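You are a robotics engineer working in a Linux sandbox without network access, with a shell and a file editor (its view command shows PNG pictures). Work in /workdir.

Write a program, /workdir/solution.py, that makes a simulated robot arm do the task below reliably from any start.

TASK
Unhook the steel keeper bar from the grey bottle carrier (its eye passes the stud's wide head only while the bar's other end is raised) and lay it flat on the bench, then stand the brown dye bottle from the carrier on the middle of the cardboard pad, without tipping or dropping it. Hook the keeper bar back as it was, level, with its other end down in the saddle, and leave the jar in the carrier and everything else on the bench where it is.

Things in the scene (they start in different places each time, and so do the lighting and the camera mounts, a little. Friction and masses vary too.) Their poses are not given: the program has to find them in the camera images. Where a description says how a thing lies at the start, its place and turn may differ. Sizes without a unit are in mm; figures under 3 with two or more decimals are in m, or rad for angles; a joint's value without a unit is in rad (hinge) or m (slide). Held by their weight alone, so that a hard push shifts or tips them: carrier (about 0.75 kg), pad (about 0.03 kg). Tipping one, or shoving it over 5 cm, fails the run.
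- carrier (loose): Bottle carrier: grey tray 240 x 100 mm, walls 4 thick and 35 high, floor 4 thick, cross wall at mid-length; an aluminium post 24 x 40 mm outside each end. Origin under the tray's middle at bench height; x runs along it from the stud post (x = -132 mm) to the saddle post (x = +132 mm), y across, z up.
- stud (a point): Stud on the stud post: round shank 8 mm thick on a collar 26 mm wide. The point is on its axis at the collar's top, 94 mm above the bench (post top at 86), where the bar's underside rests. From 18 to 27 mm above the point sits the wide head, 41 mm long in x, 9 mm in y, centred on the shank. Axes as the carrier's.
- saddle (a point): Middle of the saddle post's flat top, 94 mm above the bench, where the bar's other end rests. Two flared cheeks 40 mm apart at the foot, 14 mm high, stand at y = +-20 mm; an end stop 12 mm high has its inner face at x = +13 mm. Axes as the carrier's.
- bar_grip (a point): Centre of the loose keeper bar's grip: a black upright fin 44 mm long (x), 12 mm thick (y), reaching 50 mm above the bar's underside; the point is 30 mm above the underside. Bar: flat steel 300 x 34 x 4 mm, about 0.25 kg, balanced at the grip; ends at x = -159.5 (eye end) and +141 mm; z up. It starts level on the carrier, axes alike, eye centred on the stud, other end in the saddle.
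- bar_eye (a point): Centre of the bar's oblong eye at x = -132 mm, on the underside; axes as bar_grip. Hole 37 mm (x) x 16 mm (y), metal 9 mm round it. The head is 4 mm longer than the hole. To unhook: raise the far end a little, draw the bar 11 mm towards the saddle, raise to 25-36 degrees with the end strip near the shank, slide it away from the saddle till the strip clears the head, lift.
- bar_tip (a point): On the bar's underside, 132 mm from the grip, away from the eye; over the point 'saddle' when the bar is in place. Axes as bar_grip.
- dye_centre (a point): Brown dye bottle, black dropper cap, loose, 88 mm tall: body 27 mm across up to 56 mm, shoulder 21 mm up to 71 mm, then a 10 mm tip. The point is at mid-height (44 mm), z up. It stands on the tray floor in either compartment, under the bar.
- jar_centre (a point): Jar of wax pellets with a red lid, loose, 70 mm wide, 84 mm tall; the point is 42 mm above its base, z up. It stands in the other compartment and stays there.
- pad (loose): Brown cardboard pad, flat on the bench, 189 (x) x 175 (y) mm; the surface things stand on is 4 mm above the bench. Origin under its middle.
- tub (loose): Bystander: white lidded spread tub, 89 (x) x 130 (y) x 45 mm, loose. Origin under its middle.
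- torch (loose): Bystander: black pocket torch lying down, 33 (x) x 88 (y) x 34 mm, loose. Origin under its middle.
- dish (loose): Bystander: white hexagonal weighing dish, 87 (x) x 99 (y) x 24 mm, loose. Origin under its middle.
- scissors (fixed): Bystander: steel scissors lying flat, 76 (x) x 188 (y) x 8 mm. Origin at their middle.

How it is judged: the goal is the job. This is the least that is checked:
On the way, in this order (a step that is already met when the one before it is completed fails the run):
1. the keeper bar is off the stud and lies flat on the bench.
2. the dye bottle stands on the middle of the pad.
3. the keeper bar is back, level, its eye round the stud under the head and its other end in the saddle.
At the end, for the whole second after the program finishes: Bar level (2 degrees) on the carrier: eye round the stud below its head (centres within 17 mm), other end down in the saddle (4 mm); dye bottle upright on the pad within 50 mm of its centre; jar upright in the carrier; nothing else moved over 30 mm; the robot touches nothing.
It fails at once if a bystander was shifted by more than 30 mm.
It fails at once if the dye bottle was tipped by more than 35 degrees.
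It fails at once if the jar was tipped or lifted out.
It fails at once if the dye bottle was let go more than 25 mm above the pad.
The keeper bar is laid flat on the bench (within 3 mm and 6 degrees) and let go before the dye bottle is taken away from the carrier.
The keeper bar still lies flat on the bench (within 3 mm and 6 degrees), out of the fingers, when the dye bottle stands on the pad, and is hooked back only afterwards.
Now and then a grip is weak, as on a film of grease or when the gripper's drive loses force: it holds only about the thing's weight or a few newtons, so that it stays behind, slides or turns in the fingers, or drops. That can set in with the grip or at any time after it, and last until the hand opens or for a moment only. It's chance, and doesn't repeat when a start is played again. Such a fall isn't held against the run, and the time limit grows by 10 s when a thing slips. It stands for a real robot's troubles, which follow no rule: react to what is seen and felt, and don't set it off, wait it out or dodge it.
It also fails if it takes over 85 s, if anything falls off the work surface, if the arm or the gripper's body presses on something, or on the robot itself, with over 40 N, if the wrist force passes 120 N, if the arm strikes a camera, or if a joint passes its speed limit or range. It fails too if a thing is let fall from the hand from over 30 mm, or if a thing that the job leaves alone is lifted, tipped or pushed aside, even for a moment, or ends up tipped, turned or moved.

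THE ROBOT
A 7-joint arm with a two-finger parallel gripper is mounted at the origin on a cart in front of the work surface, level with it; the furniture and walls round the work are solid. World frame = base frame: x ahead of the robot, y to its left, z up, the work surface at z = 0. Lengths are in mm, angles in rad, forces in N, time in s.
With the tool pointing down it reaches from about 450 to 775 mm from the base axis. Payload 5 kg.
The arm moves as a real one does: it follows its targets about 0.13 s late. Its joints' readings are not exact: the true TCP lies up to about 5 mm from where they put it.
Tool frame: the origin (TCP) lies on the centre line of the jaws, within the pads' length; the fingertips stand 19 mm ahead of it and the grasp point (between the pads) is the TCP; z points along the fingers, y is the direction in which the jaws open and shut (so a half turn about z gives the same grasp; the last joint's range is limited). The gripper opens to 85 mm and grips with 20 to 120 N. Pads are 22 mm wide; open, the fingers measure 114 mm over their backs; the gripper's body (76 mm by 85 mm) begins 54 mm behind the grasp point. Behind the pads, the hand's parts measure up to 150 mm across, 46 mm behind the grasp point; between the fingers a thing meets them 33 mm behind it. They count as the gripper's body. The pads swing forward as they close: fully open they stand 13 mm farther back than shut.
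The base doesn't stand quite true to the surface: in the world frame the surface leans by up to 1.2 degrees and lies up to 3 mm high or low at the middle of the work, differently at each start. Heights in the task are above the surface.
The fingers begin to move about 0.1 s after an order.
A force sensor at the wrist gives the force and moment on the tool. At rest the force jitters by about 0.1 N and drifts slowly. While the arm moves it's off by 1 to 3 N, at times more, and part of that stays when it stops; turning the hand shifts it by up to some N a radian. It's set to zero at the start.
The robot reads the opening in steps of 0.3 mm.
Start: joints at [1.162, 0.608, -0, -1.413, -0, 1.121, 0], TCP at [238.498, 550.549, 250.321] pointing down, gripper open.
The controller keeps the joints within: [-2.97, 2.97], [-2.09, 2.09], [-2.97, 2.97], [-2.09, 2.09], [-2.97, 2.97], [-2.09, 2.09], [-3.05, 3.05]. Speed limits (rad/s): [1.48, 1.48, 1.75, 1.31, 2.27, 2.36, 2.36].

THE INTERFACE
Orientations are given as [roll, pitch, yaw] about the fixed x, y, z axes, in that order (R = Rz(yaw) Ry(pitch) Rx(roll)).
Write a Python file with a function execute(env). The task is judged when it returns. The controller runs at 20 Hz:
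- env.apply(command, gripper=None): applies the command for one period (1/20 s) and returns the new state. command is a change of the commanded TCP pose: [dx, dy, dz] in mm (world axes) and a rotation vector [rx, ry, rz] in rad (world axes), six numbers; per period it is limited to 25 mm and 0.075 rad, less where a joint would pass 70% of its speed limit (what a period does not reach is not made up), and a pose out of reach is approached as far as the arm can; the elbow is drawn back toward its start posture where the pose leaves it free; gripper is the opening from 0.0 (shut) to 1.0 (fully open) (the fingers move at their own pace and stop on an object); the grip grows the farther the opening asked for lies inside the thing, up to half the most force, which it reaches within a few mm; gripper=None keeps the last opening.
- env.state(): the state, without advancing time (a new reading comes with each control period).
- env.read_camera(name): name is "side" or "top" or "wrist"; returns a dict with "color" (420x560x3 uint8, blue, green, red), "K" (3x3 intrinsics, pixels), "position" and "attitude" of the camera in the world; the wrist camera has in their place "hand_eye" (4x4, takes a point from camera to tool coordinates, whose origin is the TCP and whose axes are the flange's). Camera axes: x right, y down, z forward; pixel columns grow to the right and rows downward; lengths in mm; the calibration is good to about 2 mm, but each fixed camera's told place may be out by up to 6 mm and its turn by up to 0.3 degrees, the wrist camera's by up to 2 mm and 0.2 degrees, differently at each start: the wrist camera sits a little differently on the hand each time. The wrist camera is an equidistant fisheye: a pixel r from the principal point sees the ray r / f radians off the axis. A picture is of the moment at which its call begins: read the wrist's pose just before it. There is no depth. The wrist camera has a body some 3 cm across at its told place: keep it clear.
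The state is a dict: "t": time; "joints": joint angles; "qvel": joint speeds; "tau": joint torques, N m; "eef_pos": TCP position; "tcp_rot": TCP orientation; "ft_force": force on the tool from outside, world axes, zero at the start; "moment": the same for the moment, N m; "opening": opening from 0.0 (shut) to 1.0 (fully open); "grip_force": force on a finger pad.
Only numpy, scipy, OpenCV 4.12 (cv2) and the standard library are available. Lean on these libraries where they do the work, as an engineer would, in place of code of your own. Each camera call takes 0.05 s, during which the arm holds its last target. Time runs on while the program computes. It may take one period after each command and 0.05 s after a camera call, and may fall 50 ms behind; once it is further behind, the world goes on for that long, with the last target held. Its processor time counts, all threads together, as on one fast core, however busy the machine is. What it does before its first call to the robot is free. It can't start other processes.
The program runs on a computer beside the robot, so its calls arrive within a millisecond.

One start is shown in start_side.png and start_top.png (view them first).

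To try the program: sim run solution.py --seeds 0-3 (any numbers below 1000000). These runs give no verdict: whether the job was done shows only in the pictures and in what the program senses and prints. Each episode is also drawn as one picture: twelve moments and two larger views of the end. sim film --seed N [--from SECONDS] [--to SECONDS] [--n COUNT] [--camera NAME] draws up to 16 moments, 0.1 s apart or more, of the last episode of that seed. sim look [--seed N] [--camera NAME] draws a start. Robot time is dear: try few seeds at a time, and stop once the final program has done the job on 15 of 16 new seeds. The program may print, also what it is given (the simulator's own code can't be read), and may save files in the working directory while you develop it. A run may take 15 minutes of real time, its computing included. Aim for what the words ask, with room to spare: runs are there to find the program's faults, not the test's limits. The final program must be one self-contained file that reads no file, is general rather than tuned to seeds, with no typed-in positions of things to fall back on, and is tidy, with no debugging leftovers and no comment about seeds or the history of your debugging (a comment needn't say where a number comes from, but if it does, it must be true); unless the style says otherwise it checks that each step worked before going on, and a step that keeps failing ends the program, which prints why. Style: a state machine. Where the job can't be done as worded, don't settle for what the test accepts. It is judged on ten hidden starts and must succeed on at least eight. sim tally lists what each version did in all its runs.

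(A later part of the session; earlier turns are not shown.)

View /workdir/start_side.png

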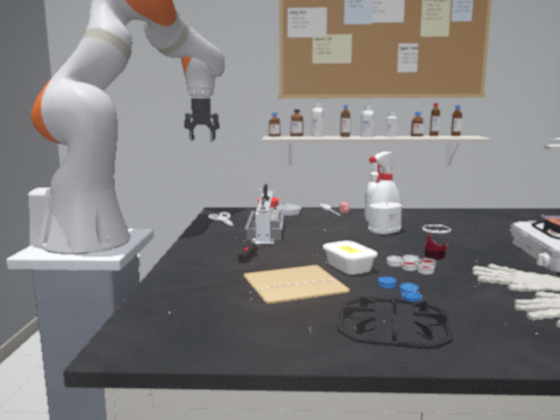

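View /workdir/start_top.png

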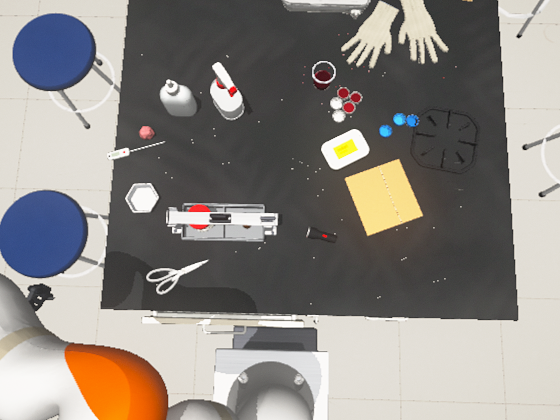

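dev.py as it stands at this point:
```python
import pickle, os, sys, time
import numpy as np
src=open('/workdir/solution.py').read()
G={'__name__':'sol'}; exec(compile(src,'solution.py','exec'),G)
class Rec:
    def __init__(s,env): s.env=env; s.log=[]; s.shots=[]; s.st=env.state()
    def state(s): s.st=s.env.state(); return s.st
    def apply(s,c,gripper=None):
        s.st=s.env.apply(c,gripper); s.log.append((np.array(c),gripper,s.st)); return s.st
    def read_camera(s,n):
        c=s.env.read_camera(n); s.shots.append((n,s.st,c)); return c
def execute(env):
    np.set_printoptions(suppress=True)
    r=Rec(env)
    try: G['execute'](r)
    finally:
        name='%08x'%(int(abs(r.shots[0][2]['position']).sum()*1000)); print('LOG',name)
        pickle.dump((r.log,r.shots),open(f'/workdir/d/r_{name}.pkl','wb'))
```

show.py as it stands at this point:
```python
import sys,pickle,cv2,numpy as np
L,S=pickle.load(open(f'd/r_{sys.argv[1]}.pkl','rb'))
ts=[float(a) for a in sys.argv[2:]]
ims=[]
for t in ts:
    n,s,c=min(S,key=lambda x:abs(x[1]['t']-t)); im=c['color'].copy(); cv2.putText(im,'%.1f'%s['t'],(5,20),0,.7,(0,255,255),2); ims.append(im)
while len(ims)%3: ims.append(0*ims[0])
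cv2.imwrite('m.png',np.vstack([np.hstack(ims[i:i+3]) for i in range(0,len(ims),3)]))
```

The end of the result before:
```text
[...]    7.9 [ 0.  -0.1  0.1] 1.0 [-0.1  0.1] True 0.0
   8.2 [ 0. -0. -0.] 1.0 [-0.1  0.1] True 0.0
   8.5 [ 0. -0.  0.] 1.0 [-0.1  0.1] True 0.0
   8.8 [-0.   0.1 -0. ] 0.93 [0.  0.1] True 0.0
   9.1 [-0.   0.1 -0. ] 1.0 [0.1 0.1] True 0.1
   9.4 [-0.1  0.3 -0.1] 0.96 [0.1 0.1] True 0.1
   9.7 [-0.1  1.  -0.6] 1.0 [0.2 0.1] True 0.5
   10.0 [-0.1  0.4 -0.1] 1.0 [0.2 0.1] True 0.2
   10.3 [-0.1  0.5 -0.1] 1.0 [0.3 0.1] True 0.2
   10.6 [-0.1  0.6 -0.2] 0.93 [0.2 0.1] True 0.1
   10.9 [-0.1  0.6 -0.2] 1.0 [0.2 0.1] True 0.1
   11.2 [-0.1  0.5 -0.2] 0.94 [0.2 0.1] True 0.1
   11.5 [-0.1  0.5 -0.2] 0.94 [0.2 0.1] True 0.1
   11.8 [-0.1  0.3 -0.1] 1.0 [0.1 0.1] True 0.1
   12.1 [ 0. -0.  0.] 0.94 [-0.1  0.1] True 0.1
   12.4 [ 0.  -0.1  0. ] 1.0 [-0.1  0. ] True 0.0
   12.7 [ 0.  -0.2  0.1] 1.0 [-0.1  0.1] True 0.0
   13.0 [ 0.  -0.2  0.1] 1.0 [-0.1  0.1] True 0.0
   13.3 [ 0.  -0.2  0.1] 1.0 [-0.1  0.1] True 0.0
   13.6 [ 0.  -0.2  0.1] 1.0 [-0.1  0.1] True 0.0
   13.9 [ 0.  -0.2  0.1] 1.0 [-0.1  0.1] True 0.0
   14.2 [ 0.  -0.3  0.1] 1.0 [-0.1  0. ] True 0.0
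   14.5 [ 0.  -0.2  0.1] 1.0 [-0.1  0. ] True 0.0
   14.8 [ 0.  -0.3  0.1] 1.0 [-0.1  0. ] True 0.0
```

```bash
cd /workdir; sim run dev.py --seeds 1-4 > o.txt; grep -v "bhold" o.txt; grep bhold o.txt | head -30
```

```text
seed 1: ran (47.93 s, 0.28 s of it while the program computed)
  peaks (forces smoothed over 0.04 s; joint_speed as a share of its limit): {'wrist_N': 13.52, 'joint_speed': 0.51}
  printed:
      0.0 s  survey
      0.0 s  approach
      3.4 s  measure_carrier
      4.6 s  DBG carrier [569.6  29.8   0.7] [  0.74  -0.35 110.84] q 0.89 [-4.9 -4.8  0.7  0.7 -0.3  0.1]
      4.6 s  grasp_bar
      6.9 s  DBG grasp gap 11.2 f 58.9 [-0.01 -1.74 -0.07  0.02  0.01  0.06] [ 0.15 -0.05 -1.29  0.01  0.63 -0.01] q 1.00 F [-1.7  1.4  2.8]
      6.9 s  choose_bar_move
      6.9 s  unhook
     11.5 s  choose_bar_move
     11.5 s  lay_bar
    DBG felt
     17.2 s  DBG touch [-0.  -0.1  0.2 -0.   0.  -0. ] [-1.   1.3 -0.7]
     17.2 s  release_bar
     18.2 s  inspect_bar
     20.0 s  DBG inspect [ 0.11 -0.1  -0.59 -2.12  0.34  0.02] q 0.98 [  70.9  -93.6   -0.3 -173.8   -2.1    8. ]
     20.0 s  inspect_bottle
     21.6 s  DBG upd carrier [-0.52 -0.21  0.12  0.01 -0.01 -0.06] q 0.55
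     21.6 s  DBG bottle [ 1.1 -7.6  0.1  0.  -0.  -0.1] q 0.84
     21.6 s  grasp_bottle
     23.6 s  DBG grasp gap 23.6 f 58.5 [ 0.12 -1.13 -1.03 -0.47 -0.01  0.  ] q 0.41 F [-2.5  1.1  7.5]
     23.6 s  carry_bottle
     26.9 s  place_bottle
     26.9 s  DBG pad [ 2.8 -2.7 -1.9 -0.  -0.   0.3] q 0.84
    DBG felt
     28.3 s  DBG touch [-0.1  0.   3.4 -0.   0.  -0. ] [-1.5  1.2  2.3]
     28.3 s  release_bottle
     29.2 s  inspect_bottle
     29.9 s  DBG bottle [ 1.  -0.5  0.2  0.1  0.1 -0. ] q 0.83
     29.9 s  inspect_bar
     33.4 s  DBG inspect [ 0.01 -0.02  0.27 -0.95 -0.06  0.02] q 0.97 [  71.6  -93.7    0.  -173.6   -1.     8.1]
     33.4 s  grasp_bar
     35.5 s  DBG grasp gap 11.2 f 59.2 [ 0.01 -1.75 -0.17 -0.14 -0.02 -0.02] [ 0.07 -0.05 -0.63  0.02  0.27 -0.01] q 1.00 F [-1.9  1.2  2.1]
     35.5 s  choose_bar_move
     35.5 s  bring_to_stud
     38.6 s  DBG upd carrier [-0.47  0.66  0.13 -0.01 -0.   -0.01] q 0.92
     39.2 s  hook
     43.6 s  release_bar
     44.6 s  inspect_bar
     46.5 s  DBG inspect [ 0.02  0.03 -1.41 -1.75  0.52  0.06] q 0.95 [ 0.1  0.2 -0.5  0.  -1.7  0.1]
     46.5 s  DBG upd carrier [ 0.63 -0.73 -0.01  0.04 -0.01  0.16] q 0.83
     46.5 s  done
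    LOG 001a5eda
seed 2: ran (50.41 s, 0.26 s of it while the program computed)
  peaks (forces smoothed over 0.04 s; joint_speed as a share of its limit): {'wrist_N': 22.8, 'joint_speed': 0.6}
  printed:
      0.0 s  survey
      0.0 s  approach
      3.5 s  measure_carrier
      4.7 s  DBG carrier [528.7 -13.4  -0.4] [ 0.14 -1.   71.4 ] q 0.90 [ 2.9  4.3 -0.4  0.1 -1.   0.3]
      4.7 s  grasp_bar
      6.9 s  DBG grasp gap 11.2 f 58.5 [-0.08 -0.1  -0.04  0.02  0.01 -0.12] [ 0.1  -0.06 -1.01  0.01  0.5   0.01] q 1.00 F [-0.6  0.4  4.3]
      6.9 s  choose_bar_move
      6.9 s  unhook
     11.3 s  choose_bar_move
     11.3 s  lay_bar
    DBG felt
     16.7 s  DBG touch [-0.   0.  -0.8  0.  -0.  -0. ] [-0.  -0.1 -1.8]
     16.7 s  release_bar
     17.7 s  inspect_bar
     19.6 s  DBG inspect [-0.07 -0.07 -0.22 -0.64  0.27  0.11] q 0.99 [ 74.3 -94.4  -0.3 150.   -0.6   0.1]
     19.6 s  inspect_bottle
     21.0 s  DBG upd carrier [ 0.17 -0.34  0.24 -0.    0.    0.  ] q 0.88
     21.0 s  DBG bottle [-1.   1.6  0.2  0.  -0.   0. ] q 0.97
     21.0 s  grasp_bottle
     23.0 s  DBG grasp gap 23.9 f 58.3 [-0.16  0.01  1.38  0.01  0.   -0.  ] q 0.79 F [-2.8 -0.5 10.4]
     23.0 s  carry_bottle
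     27.7 s  place_bottle
     27.7 s  DBG pad [ 3.5 -5.6  0.8 -0.   0.1  0.5] q 0.86
    DBG felt
     29.3 s  DBG touch [ 0.  -0.   2.3  0.  -0.  -0. ] [-1.4  0.3  2.8]
     29.3 s  release_bottle
     30.1 s  inspect_bottle
     30.9 s  DBG bottle [ 0.8 -0.2  0.1 -0.   0.1 -0. ] q 1.00
     30.9 s  inspect_bar
     34.7 s  DBG inspect [ 0.02 -0.28 -0.83 -0.68  0.26 -0.03] q 0.99 [ 74.2 -94.9  -0.3 150.1  -0.7   0.1]
     34.7 s  grasp_bar
     37.3 s  DBG grasp gap 11.2 f 58.5 [ 0.06 -0.01 -0.07 -0.05  0.01 -0.1 ] [ 0.14 -0.03 -1.2   0.04  0.57 -0.01] q 1.00 F [-1.3  0.2  4.2]
     37.3 s  choose_bar_move
     37.3 s  bring_to_stud
     40.3 s  DBG upd carrier [ 0.4  -0.01  0.06  0.    0.    0.1 ] q 0.65
     41.5 s  hook
     45.9 s  release_bar
     46.9 s  inspect_bar
     49.0 s  DBG inspect [ 0.07  0.07 -1.22 -1.84  0.49  0.01] q 0.98 [ 0.1  0.3 -0.5  0.1 -1.8  0. ]
     49.0 s  DBG upd carrier [-0.56 -0.02 -0.1  -0.01 -0.01 -0.15] q 0.87
     49.0 s  done
    LOG 001a889d
seed 3: ran (58.71 s, 0.26 s of it while the program computed)
  peaks (forces smoothed over 0.04 s; joint_speed as a share of its limit): {'wrist_N': 14.87, 'joint_speed': 0.7}
  printed:
      0.0 s  survey
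      0.0 s  approach
      3.5 s  measure_carrier
      4.7 s  DBG carrier [524.9 -23.   -1.2] [-1.4  -0.37 93.99] q 0.91 [ 7.5 -4.6 -1.2 -1.4 -0.4  0.2]
      4.7 s  grasp_bar
      7.0 s  DBG grasp gap 11.2 f 58.5 [ 0.01 -0.34 -0.06  0.13  0.01 -0.06] [ 0.13 -0.05 -1.15  0.02  0.55 -0.02] q 0.92 F [-0.6  0.1  3.6]
      7.0 s  choose_bar_move
      7.0 s  unhook
     11.6 s  choose_bar_move
     11.6 s  lay_bar
    DBG felt
     17.1 s  DBG touch [0. 0. 0. 0. 0. 0.] [-0.3 -0.6 -0.9]
     17.1 s  release_bar
     18.0 s  inspect_bar
     19.9 s  DBG inspect [-0.02 -0.12 -0.64 -0.21  0.32  0.07] q 0.98 [  57.7  -93.9   -0.3 -149.7   -0.2    0.1]
     19.9 s  inspect_bottle
    DBG miss [ -0.45 -10.45  -0.1   -0.12   1.16  -0.02]
     21.8 s  DBG upd carrier [-0.51 -0.08  0.25 -0.   -0.    0.  ] q 0.88
     21.8 s  DBG bottle [-1.8  1.   0.2 -0.  -0.   0. ] q 0.70
     21.8 s  grasp_bottle
     23.8 s  DBG grasp gap 23.6 f 58.3 [-0.11 -0.06  0.61  0.17  0.   -0.  ] q 0.47 F [-2.5 -1.1 11.5]
     23.8 s  carry_bottle
     24.3 s  the grip went weak
     24.3 s  recover_bottle
     24.3 s  return_bottle
     26.4 s  DBG touch [-0.   0.2 -6.1 -0.  -0.  -0. ] [-0.2 -0.5 -0.4]
     26.4 s  release_bottle
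     27.2 s  inspect_bottle
     28.0 s  DBG upd carrier [-0.51  0.1   0.22 -0.   -0.   -0.03] q 0.88
     28.0 s  DBG bottle [ 0.1  0.2  0.1  0.  -0.  -0. ] q 0.86
     28.0 s  grasp_bottle
     30.0 s  DBG grasp gap 23.4 f 58.3 [-0.08 -0.15  0.49  0.11  0.   -0.  ] q 0.59 F [-1.7 -1.3 11.4]
     30.0 s  carry_bottle
     30.5 s  the grip went weak
     30.5 s  recover_bottle
     30.5 s  return_bottle
    DBG felt
     31.5 s  DBG touch [ 0.1 -0.   4.4 -0.  -0.   0. ] [-0.9 -0.7  3.8]
     31.5 s  release_bottle
     32.3 s  inspect_bottle
     33.1 s  DBG upd carrier [ 0.05  0.    0.16 -0.   -0.    0.03] q 0.88
     33.1 s  DBG bottle [-0.4  0.1  0.1  0.  -0.   0. ] q 0.86
     33.1 s  grasp_bottle
     35.1 s  DBG grasp gap 23.4 f 58.3 [-0.07 -0.16  0.43  0.11 -0.   -0.  ] q 0.61 F [-2.2 -1.4 10.9]
     35.1 s  carry_bottle
     38.9 s  place_bottle
     38.9 s  DBG pad [-0.6 -0.9 -1.2 -0.   0.   0.2] q 0.98
    DBG felt
     40.2 s  DBG touch [ 0.1 -0.1  3.6 -0.  -0.   0. ] [-2.  -0.3  5.7]
     40.2 s  release_bottle
     41.0 s  inspect_bottle
     41.8 s  DBG bottle [ 1.3 -0.7  0.2  0.1  0.1 -0. ] q 0.83
     41.8 s  inspect_bar
     44.5 s  DBG inspect [-0.02 -0.08 -0.86 -0.42  0.31 -0.03] q 0.98 [  58.7  -94.6   -0.4 -149.7   -0.4    0.1]
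     44.5 s  grasp_bar
     46.6 s  DBG grasp gap 11.2 f 59.0 [ 0.03 -0.12 -0.09  0.03 -0.01  0.02] [ 0.03 -0.   -0.3   0.02  0.13 -0.  ] q 1.00 F [-0.5 -0.5  1.7]
     46.6 s  choose_bar_move
     46.6 s  bring_to_stud
     49.2 s  DBG upd carrier [-0.34  0.02  0.03  0.    0.   -0.03] q 0.60
     49.8 s  hook
     54.2 s  release_bar
     55.2 s  inspect_bar
     57.3 s  DBG inspect [-0.05 -0.22 -2.02  0.15  0.64 -0.04] q 0.97 [ 0.  -0.3 -0.6  0.   0.2 -0. ]
     57.3 s  DBG upd carrier [ 1.01 -0.34 -0.07  0.   -0.01 -0.01] q 0.89
     57.3 s  done
    LOG 001a1531
seed 4: ran (51.92 s, 0.22 s of it while the program computed)
  peaks (forces smoothed over 0.04 s; joint_speed as a share of its limit): {'wrist_N': 18.14, 'joint_speed': 0.61}
  printed:
      0.0 s  survey
      0.0 s  approach
      3.3 s  measure_carrier
      4.5 s  DBG carrier [601.2 163.4   1.7] [ 0.58  0.05 71.04] q 0.90 [ 4.2 -4.1  1.7  0.6  0.   0.4]
      4.5 s  grasp_bar
      6.6 s  DBG grasp gap 11.2 f 58.8 [-0.43 -0.34  0.15 -0.03  0.06 -0.04] [ 0.03 -0.04 -0.49  0.01  0.33  0.  ] q 1.00 F [1.2 1.2 2.2]
      6.6 s  choose_bar_move
      6.6 s  unhook
     11.0 s  choose_bar_move
     11.0 s  lay_bar
    DBG felt
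     16.9 s  DBG touch [-0.  -0.  -0.7  0.   0.  -0. ] [ 1.6  1.2 -0.3]
     16.9 s  release_bar
     17.9 s  inspect_bar
     19.7 s  DBG inspect [ 0.27 -0.15 -0.16 -0.9   0.23  0.17] q 0.98 [ 95.3 -94.3  -0.2 122.2  -0.9  16.2]
     19.7 s  inspect_bottle
     21.7 s  DBG upd carrier [ 0.28 -0.5   0.02  0.   -0.01 -0.02] q 0.55
     21.7 s  DBG bottle [11.5  0.2 -0.  -0.1 -0.  -0. ] q 0.72
     21.7 s  grasp_bottle
     23.7 s  DBG grasp gap 23.9 f 58.5 [-0.14 -0.33 -0.25  0.17  0.01  0.  ] q 0.48 F [-0.   0.7  8.2]
     23.7 s  carry_bottle
     28.5 s  place_bottle
     28.5 s  DBG pad [ 6.1 -4.7  1.5 -0.   0.   0.2] q 0.90
    DBG felt
     30.0 s  DBG touch [-0. -0.  3. -0.  0. -0.] [0.7 1.  0.9]
     30.0 s  release_bottle
     30.9 s  inspect_bottle
     31.6 s  DBG bottle [ 0.9 -0.1  0.2 -0.   0.1 -0. ] q 0.73
     31.6 s  inspect_bar
     36.4 s  DBG inspect [ 0.07 -0.19 -0.5  -1.54  0.24 -0.01] q 0.97 [ 95.1 -94.3  -0.3 122.6  -1.6  16.2]
     36.4 s  grasp_bar
     39.0 s  DBG grasp gap 11.2 f 59.1 [-0.39 -0.24 -0.06 -0.25 -0.    0.04] [-0.02 -0.04  0.03  0.01 -0.01 -0.01] q 1.00 F [1.3 1.5 2.6]
     39.0 s  choose_bar_move
     39.0 s  bring_to_stud
     42.1 s  DBG upd carrier [ 0.25 -0.21  0.05 -0.   -0.    0.01] q 0.92
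     43.3 s  hook
     47.7 s  release_bar
     48.6 s  inspect_bar
     50.5 s  DBG inspect [ 0.38 -0.17 -0.21 -0.27  0.09  0.04] q 0.95 [ 0.4  0.5 -0.1 -0.2 -0.3  0. ]
     50.5 s  DBG upd carrier [-0.57  0.3  -0.04 -0.01  0.01 -0.04] q 0.85
     50.5 s  done
    LOG 001a42dc
seed 1 drawn, picture: /workdir/pics/film_33_1.png
seed 2 drawn, picture: /workdir/pics/film_33_2.png
seed 3 drawn, picture: /workdir/pics/film_33_3.png
seed 4 drawn, picture: /workdir/pics/film_33_4.png
4 run
     23.9 s  DBG bhold [ 0.1 -0.1 -0.4 -0.3 -0.   0. ] q 0.52 gap 23.6 g 59
     24.2 s  DBG bhold [ 0.1 -0.2 -0.5 -0.3 -0.   0. ] q 0.58 gap 23.6 g 59
     24.5 s  DBG bhold [ 0.1 -0.2 -0.5 -0.3 -0.   0. ] q 0.60 gap 23.6 g 59
     24.8 s  DBG bhold [ 0.1 -0.2 -0.4 -0.3 -0.   0. ] q 0.58 gap 23.6 g 59
     25.1 s  DBG bhold [ 0.1 -0.2 -0.7 -0.3 -0.   0. ] q 0.54 gap 23.6 g 59
     25.4 s  DBG bhold [ 0.  -0.  -0.3 -0.3 -0.   0. ] q 0.32 gap 23.6 g 59
     25.7 s  DBG bhold [ 0.   0.3  0.4 -0.1 -0.   0. ] q 0.24 gap 23.6 g 59
     26.0 s  DBG bhold [ 0.1  0.2  0.2 -0.4 -0.   0. ] q 0.30 gap 23.6 g 59
     26.3 s  DBG bhold [ 0.   0.   0.2 -0.1 -0.  -0. ] q 0.19 gap 23.6 g 59
     26.6 s  DBG bhold [ 0.1 -0.  -0.3 -0.2 -0.   0. ] q 0.28 gap 23.6 g 59
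     26.9 s  DBG bhold [ 0.2  0.  -1.  -0.2 -0.   0. ] q 0.32 gap 23.6 g 59
     23.3 s  DBG bhold [-0.1 -0.1  0.1 -0.1  0.  -0. ] q 0.81 gap 23.9 g 59
     23.6 s  DBG bhold [-0.1 -0.1  0.1 -0.   0.  -0. ] q 0.69 gap 23.9 g 59
     23.9 s  DBG bhold [-0.  -0.1 -0.  -0.1 -0.  -0. ] q 0.67 gap 23.9 g 59
     24.2 s  DBG bhold [-0.1 -0.1  0.  -0.1  0.  -0. ] q 0.75 gap 23.9 g 59
     24.5 s  DBG bhold [-0.1 -0.1  0.1 -0.1  0.  -0. ] q 0.65 gap 23.9 g 59
     24.8 s  DBG bhold [-0.1 -0.1  0.  -0.1  0.  -0. ] q 0.71 gap 23.9 g 59
     25.1 s  DBG bhold [-0.1 -0.   0.  -0.1 -0.  -0. ] q 0.58 gap 23.9 g 59
     25.4 s  DBG bhold [-0.1 -0.1 -0.  -0.1 -0.   0. ] q 0.77 gap 23.9 g 59
     25.7 s  DBG bhold [-0.1 -0.   0.2 -0.   0.  -0. ] q 0.71 gap 23.9 g 59
     26.0 s  DBG bhold [-0.  -0.1 -0.  -0.1 -0.  -0. ] q 0.67 gap 23.9 g 59
     26.3 s  DBG bhold [-0.1 -0.1  0.  -0.  -0.  -0. ] q 0.67 gap 23.9 g 59
     26.6 s  DBG bhold [ 0.  -0.1 -0.4 -0.1 -0.   0. ] q 0.64 gap 23.9 g 59
     26.9 s  DBG bhold [ 0.  -0.1 -0.2 -0.2 -0.   0. ] q 0.70 gap 23.9 g 59
     27.2 s  DBG bhold [-0.  -0.1 -0.1 -0.  -0.   0. ] q 0.80 gap 23.9 g 59
     27.5 s  DBG bhold [-0.  -0.  -0.  -0.1 -0.   0. ] q 0.77 gap 23.9 g 59
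     24.3 s  DBG bhold [-0.  -0.2 -0.  -0.1 -0.   0. ] q 0.66 gap 26.3 g 1
     30.5 s  DBG bhold [-0.1 -0.1 -0.6 -0.1  0.  -0. ] q 0.64 gap 26.3 g 1
     35.4 s  DBG bhold [ 0.  -0.1 -0.1 -0.1 -0.   0. ] q 0.69 gap 23.4 g 59
     35.7 s  DBG bhold [ 0.  -0.1 -0.  -0.1 -0.   0. ] q 0.76 gap 23.4 g 59
```

View /workdir/pics/film_33_3.png

```bash
cd /workdir; python3 -c "
import pickle,numpy as np
L,S=pickle.load(open('d/r_001a1531.pkl','rb'))
for c,g,s in L:
    if 23.5<s['t']<26.5 or 29.8<s['t']<31.6: print(round(s['t'],2),s['eef_pos'].round(1),s['ft_force'].round(1),round(s['opening']*85,1),round(s['grip_force'],1))
"; python3 show.py 001a5eda 21.6 23.6 25.1 25.7 26.9 29.9; cp m.png m2.png; python3 show.py 001a1531 21.8 23.8 24.3 30.5 38.9 41.8;  python3 -c "
import cv2,numpy as np
cv2.imwrite('m.png',np.vstack([cv2.imread('m2.png'),cv2.imread('m.png')]))"
```

View /workdir/m.png

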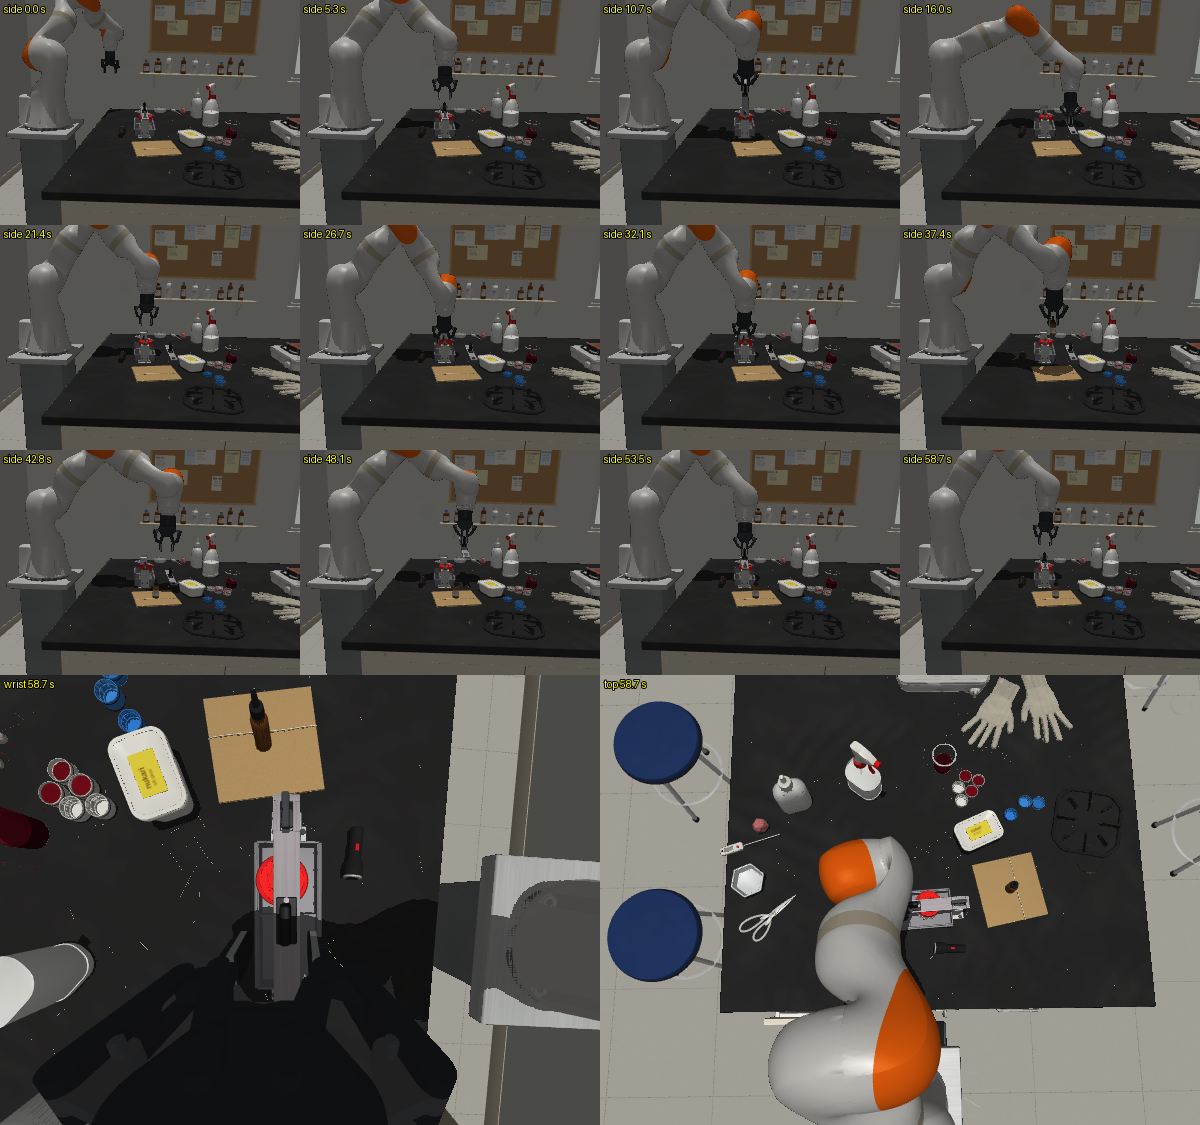

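```text
23.54 [518.3  34.6  61.1] [-0.2 -0.7 -0.8] 46.1 0.0
23.59 [518.3  34.6  61.1] [-0.2 -0.6 -0.9] 40.2 0.0
23.64 [518.3  34.6  61.1] [-0.2 -0.5 -0.8] 32.8 0.0
23.69 [518.3  34.6  61.1] [-1.9 -1.1  8.3] 25.4 18.1
23.74 [518.4  34.6  61.3] [-2.2 -1.  11.7] 23.6 58.2
23.79 [518.4  34.6  61.3] [-2.5 -1.1 11.3] 23.6 58.2
23.84 [518.4  34.6  61.3] [-2.5 -1.1 11.5] 23.6 58.3
23.94 [518.3  34.6  61.2] [-0.2 -0.2 -1. ] 23.4 60.4
23.99 [518.3  34.6  61.7] [-0.4 -0.7 -1.6] 25.7 9.4
24.04 [518.3  34.6  63.2] [ 0.5 -0.4  1.2] 26.3 1.2
24.09 [518.4  34.6  63.5] [ 0.2 -0.6  0.3] 26.3 0.8
24.14 [518.3  34.6  62.7] [-0.3 -0.4 -1. ] 26.3 0.9
24.19 [518.2  34.6  62.1] [-0.4 -0.4 -0.6] 26.3 1.0
24.24 [518.2  34.6  61.8] [-0.5 -0.3 -0.4] 26.3 1.0
24.29 [518.2  34.6  61.6] [-0.7 -0.3 -0.4] 26.3 1.1
24.34 [518.2  34.6  61.6] [-0.4 -0.2 -0.5] 26.3 1.1
24.44 [518.2  34.6  61.6] [-0.6 -0.2 -0.5] 26.3 1.1
24.49 [518.2  34.6  61.8] [-0.6 -0.4 -0.5] 26.3 1.0
24.54 [518.2  34.6  62.2] [-0.4 -0.5 -0.5] 26.3 1.0
24.59 [518.2  34.6  62.9] [-0.2 -0.5 -0.2] 26.3 0.9
24.64 [518.3  34.6  63.6] [-0.3 -0.7 -0.4] 26.3 0.8
24.69 [518.3  34.6  64.3] [-0.2 -0.6 -0.3] 26.3 0.7
24.74 [518.3  34.6  65. ] [-0.5 -0.9 -0.4] 26.3 0.9
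24.79 [518.4  34.6  65.6] [-0.6 -0.6 -0.6] 26.3 1.0
24.84 [518.4  34.6  65.9] [-0.3 -0.5 -0.9] 26.3 1.0
24.89 [518.4  34.6  66. ] [-0.5 -0.6 -0.9] 26.3 1.0
24.94 [518.4  34.6  65.9] [-0.2 -0.5 -0.6] 26.3 1.0
24.99 [518.4  34.6  65.7] [-0.5 -0.1 -0.7] 26.3 1.1
25.04 [518.4  34.6  65.4] [-0.3  0.1 -0.4] 26.3 1.2
25.09 [518.4  34.6  65. ] [-0.3 -0.3 -0.4] 26.3 1.3
25.14 [518.4  34.6  64.7] [-0.4 -0.3 -0.3] 26.3 1.4
25.19 [518.4  34.6  64.3] [-0.4 -0.3 -0.4] 26.3 1.4
25.24 [518.3  34.6  63.9] [-0.3 -0.  -0.5] 26.3 0.9
25.29 [518.3  34.6  63.5] [ 0.1 -0.1 -0.3] 26.3 1.0
25.34 [518.4  34.6  63.1] [-0.4 -0.5 -0.3] 26.3 1.1
25.39 [518.4  34.6  62.7] [-0.3 -0.4 -0.4] 26.3 1.0
25.44 [518.4  34.6  62.3] [-0.3 -0.4 -0.3] 26.3 1.0
25.49 [518.3  34.6  61.9] [-0.2 -0.7 -0.5] 26.3 1.0
25.54 [518.4  34.6  61.5] [-0.3 -0.5 -0.4] 26.3 1.0
25.59 [518.4  34.6  61.1] [-0.4 -0.6 -0.4] 26.3 1.0
25.64 [518.4  34.6  60.7] [-0.1 -0.6 -0.4] 26.3 1.0
25.69 [518.3  34.6  60.3] [-0.2 -1.   0. ] 26.3 1.0
25.74 [518.3  34.6  59.9] [-0.5 -0.4 -0.2] 26.3 1.0
25.79 [518.4  34.6  59.5] [-0.3 -0.5  0. ] 26.3 1.0
25.84 [518.4  34.6  59.1] [ 0.  -0.7 -0.4] 26.3 1.0
25.89 [518.4  34.6  58.7] [-0.2 -0.5 -0. ] 26.3 1.0
25.94 [518.4  34.6  58.3] [-0.1 -0.8 -0.4] 26.3 1.0
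25.99 [518.4  34.6  57.9] [-0.2 -0.3 -0.8] 26.3 1.0
26.04 [518.4  34.6  57.5] [-0.2 -0.6 -0.6] 26.3 1.0
26.09 [518.4  34.6  57.1] [-0.3 -0.1 -0.9] 26.3 1.0
26.14 [518.4  34.6  56.7] [-0.1 -0.2 -0.6] 26.3 1.0
26.19 [518.4  34.6  56.3] [-0.2 -0.4 -0.4] 26.3 1.0
26.24 [518.4  34.6  55.9] [-0.6 -0.3 -0.5] 26.3 1.0
26.29 [518.4  34.6  55.5] [-0.2 -0.3 -0.7] 26.3 1.0
26.34 [518.4  34.6  55.3] [-0.2 -0.4 -0.6] 26.3 1.0
26.39 [518.4  34.6  55.2] [-0.2 -0.5 -0.4] 26.3 1.0
26.44 [518.4  34.6  55.2] [-0.3 -0.3 -0.6] 26.3 1.0
26.49 [518.4  34.6  55.1] [-0.1 -0.4 -0.3] 26.3 1.0
29.84 [518.2  34.6  61.3] [-0.9 -0.8  7.7] 25.4 16.0
29.89 [518.3  34.7  61.5] [-1.8 -1.4 12. ] 23.6 58.3
29.94 [518.3  34.6  61.5] [-1.7 -1.2 11.5] 23.4 58.3
29.99 [518.3  34.7  61.5] [-1.7 -1.3 11.4] 23.4 58.3
30.09 [518.2  34.6  61.4] [ 0.4 -0.8  0.2] 23.4 59.8
30.14 [518.1  34.6  62. ] [-0.  -0.5 -1.5] 25.7 9.1
30.19 [518.1  34.6  63.5] [-0.1 -0.7  1.1] 26.3 1.7
30.24 [518.3  34.6  63.7] [-0.1 -0.6  0.5] 26.3 1.2
30.29 [518.2  34.6  62.9] [-0.6 -0.9 -1.1] 26.3 1.3
30.34 [518.1  34.6  62.3] [ 0.  -0.9 -0.7] 26.3 1.5
30.39 [518.1  34.6  62. ] [ 0.1 -0.7 -0.8] 26.3 1.5
30.44 [518.1  34.6  61.9] [ 0.3 -0.9 -0.5] 26.3 1.3
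30.49 [518.1  34.6  61.8] [ 0.  -0.8 -0.5] 26.3 1.3
30.59 [518.   34.6  61.8] [-0.1 -1.  -0.9] 26.3 1.3
30.64 [518.   34.6  62. ] [-0.2 -0.8 -1. ] 26.3 1.3
30.69 [518.   34.7  62.5] [-0.  -0.7 -0.7] 26.3 1.2
30.74 [518.1  34.7  63.1] [-0.  -0.6 -0.4] 26.3 1.1
30.79 [518.1  34.7  63.8] [-0.2 -0.2 -0.3] 26.3 1.0
30.84 [518.1  34.7  64.5] [-0.2 -0.5 -0.3] 26.3 0.9
30.89 [518.2  34.7  65.3] [-0.  -0.7 -0.1] 26.3 1.1
30.94 [518.2  34.7  65.9] [-0.9 -0.6  4.5] 22.8 60.9
30.99 [518.3  34.7  66.1] [-0.4 -0.5 -0.2] 22.5 58.8
31.04 [518.2  34.7  66.2] [-0.2 -0.5 -0.2] 22.5 58.8
31.09 [518.2  34.7  66.2] [-0.1 -0.5 -0.3] 22.5 58.8
31.14 [518.2  34.7  65.9] [-0.9 -0.8  4.5] 22.5 59.4
31.19 [518.3  34.7  65.8] [-2.2 -0.9 13.4] 22.5 60.5
31.24 [518.3  34.7  65.8] [-1.6 -0.9  9.6] 22.5 60.2
31.29 [518.3  34.7  65.9] [-1.2 -0.8  6. ] 22.5 59.8
31.34 [518.2  34.7  65.9] [-0.9 -0.8  4.5] 22.5 59.5
31.39 [518.2  34.7  65.9] [-1.1 -0.8  4. ] 22.5 59.4
31.44 [518.2  34.7  65.9] [-0.8 -0.8  3.8] 22.5 59.4
31.49 [518.2  34.7  65.9] [-0.9 -0.7  3.8] 22.5 59.4
31.54 [518.2  34.7  65.9] [-0.8 -0.7  3.7] 22.5 59.4
31.59 [518.2  34.7  65.9] [-0.7 -0.7  3.8] 22.5 59.4
```

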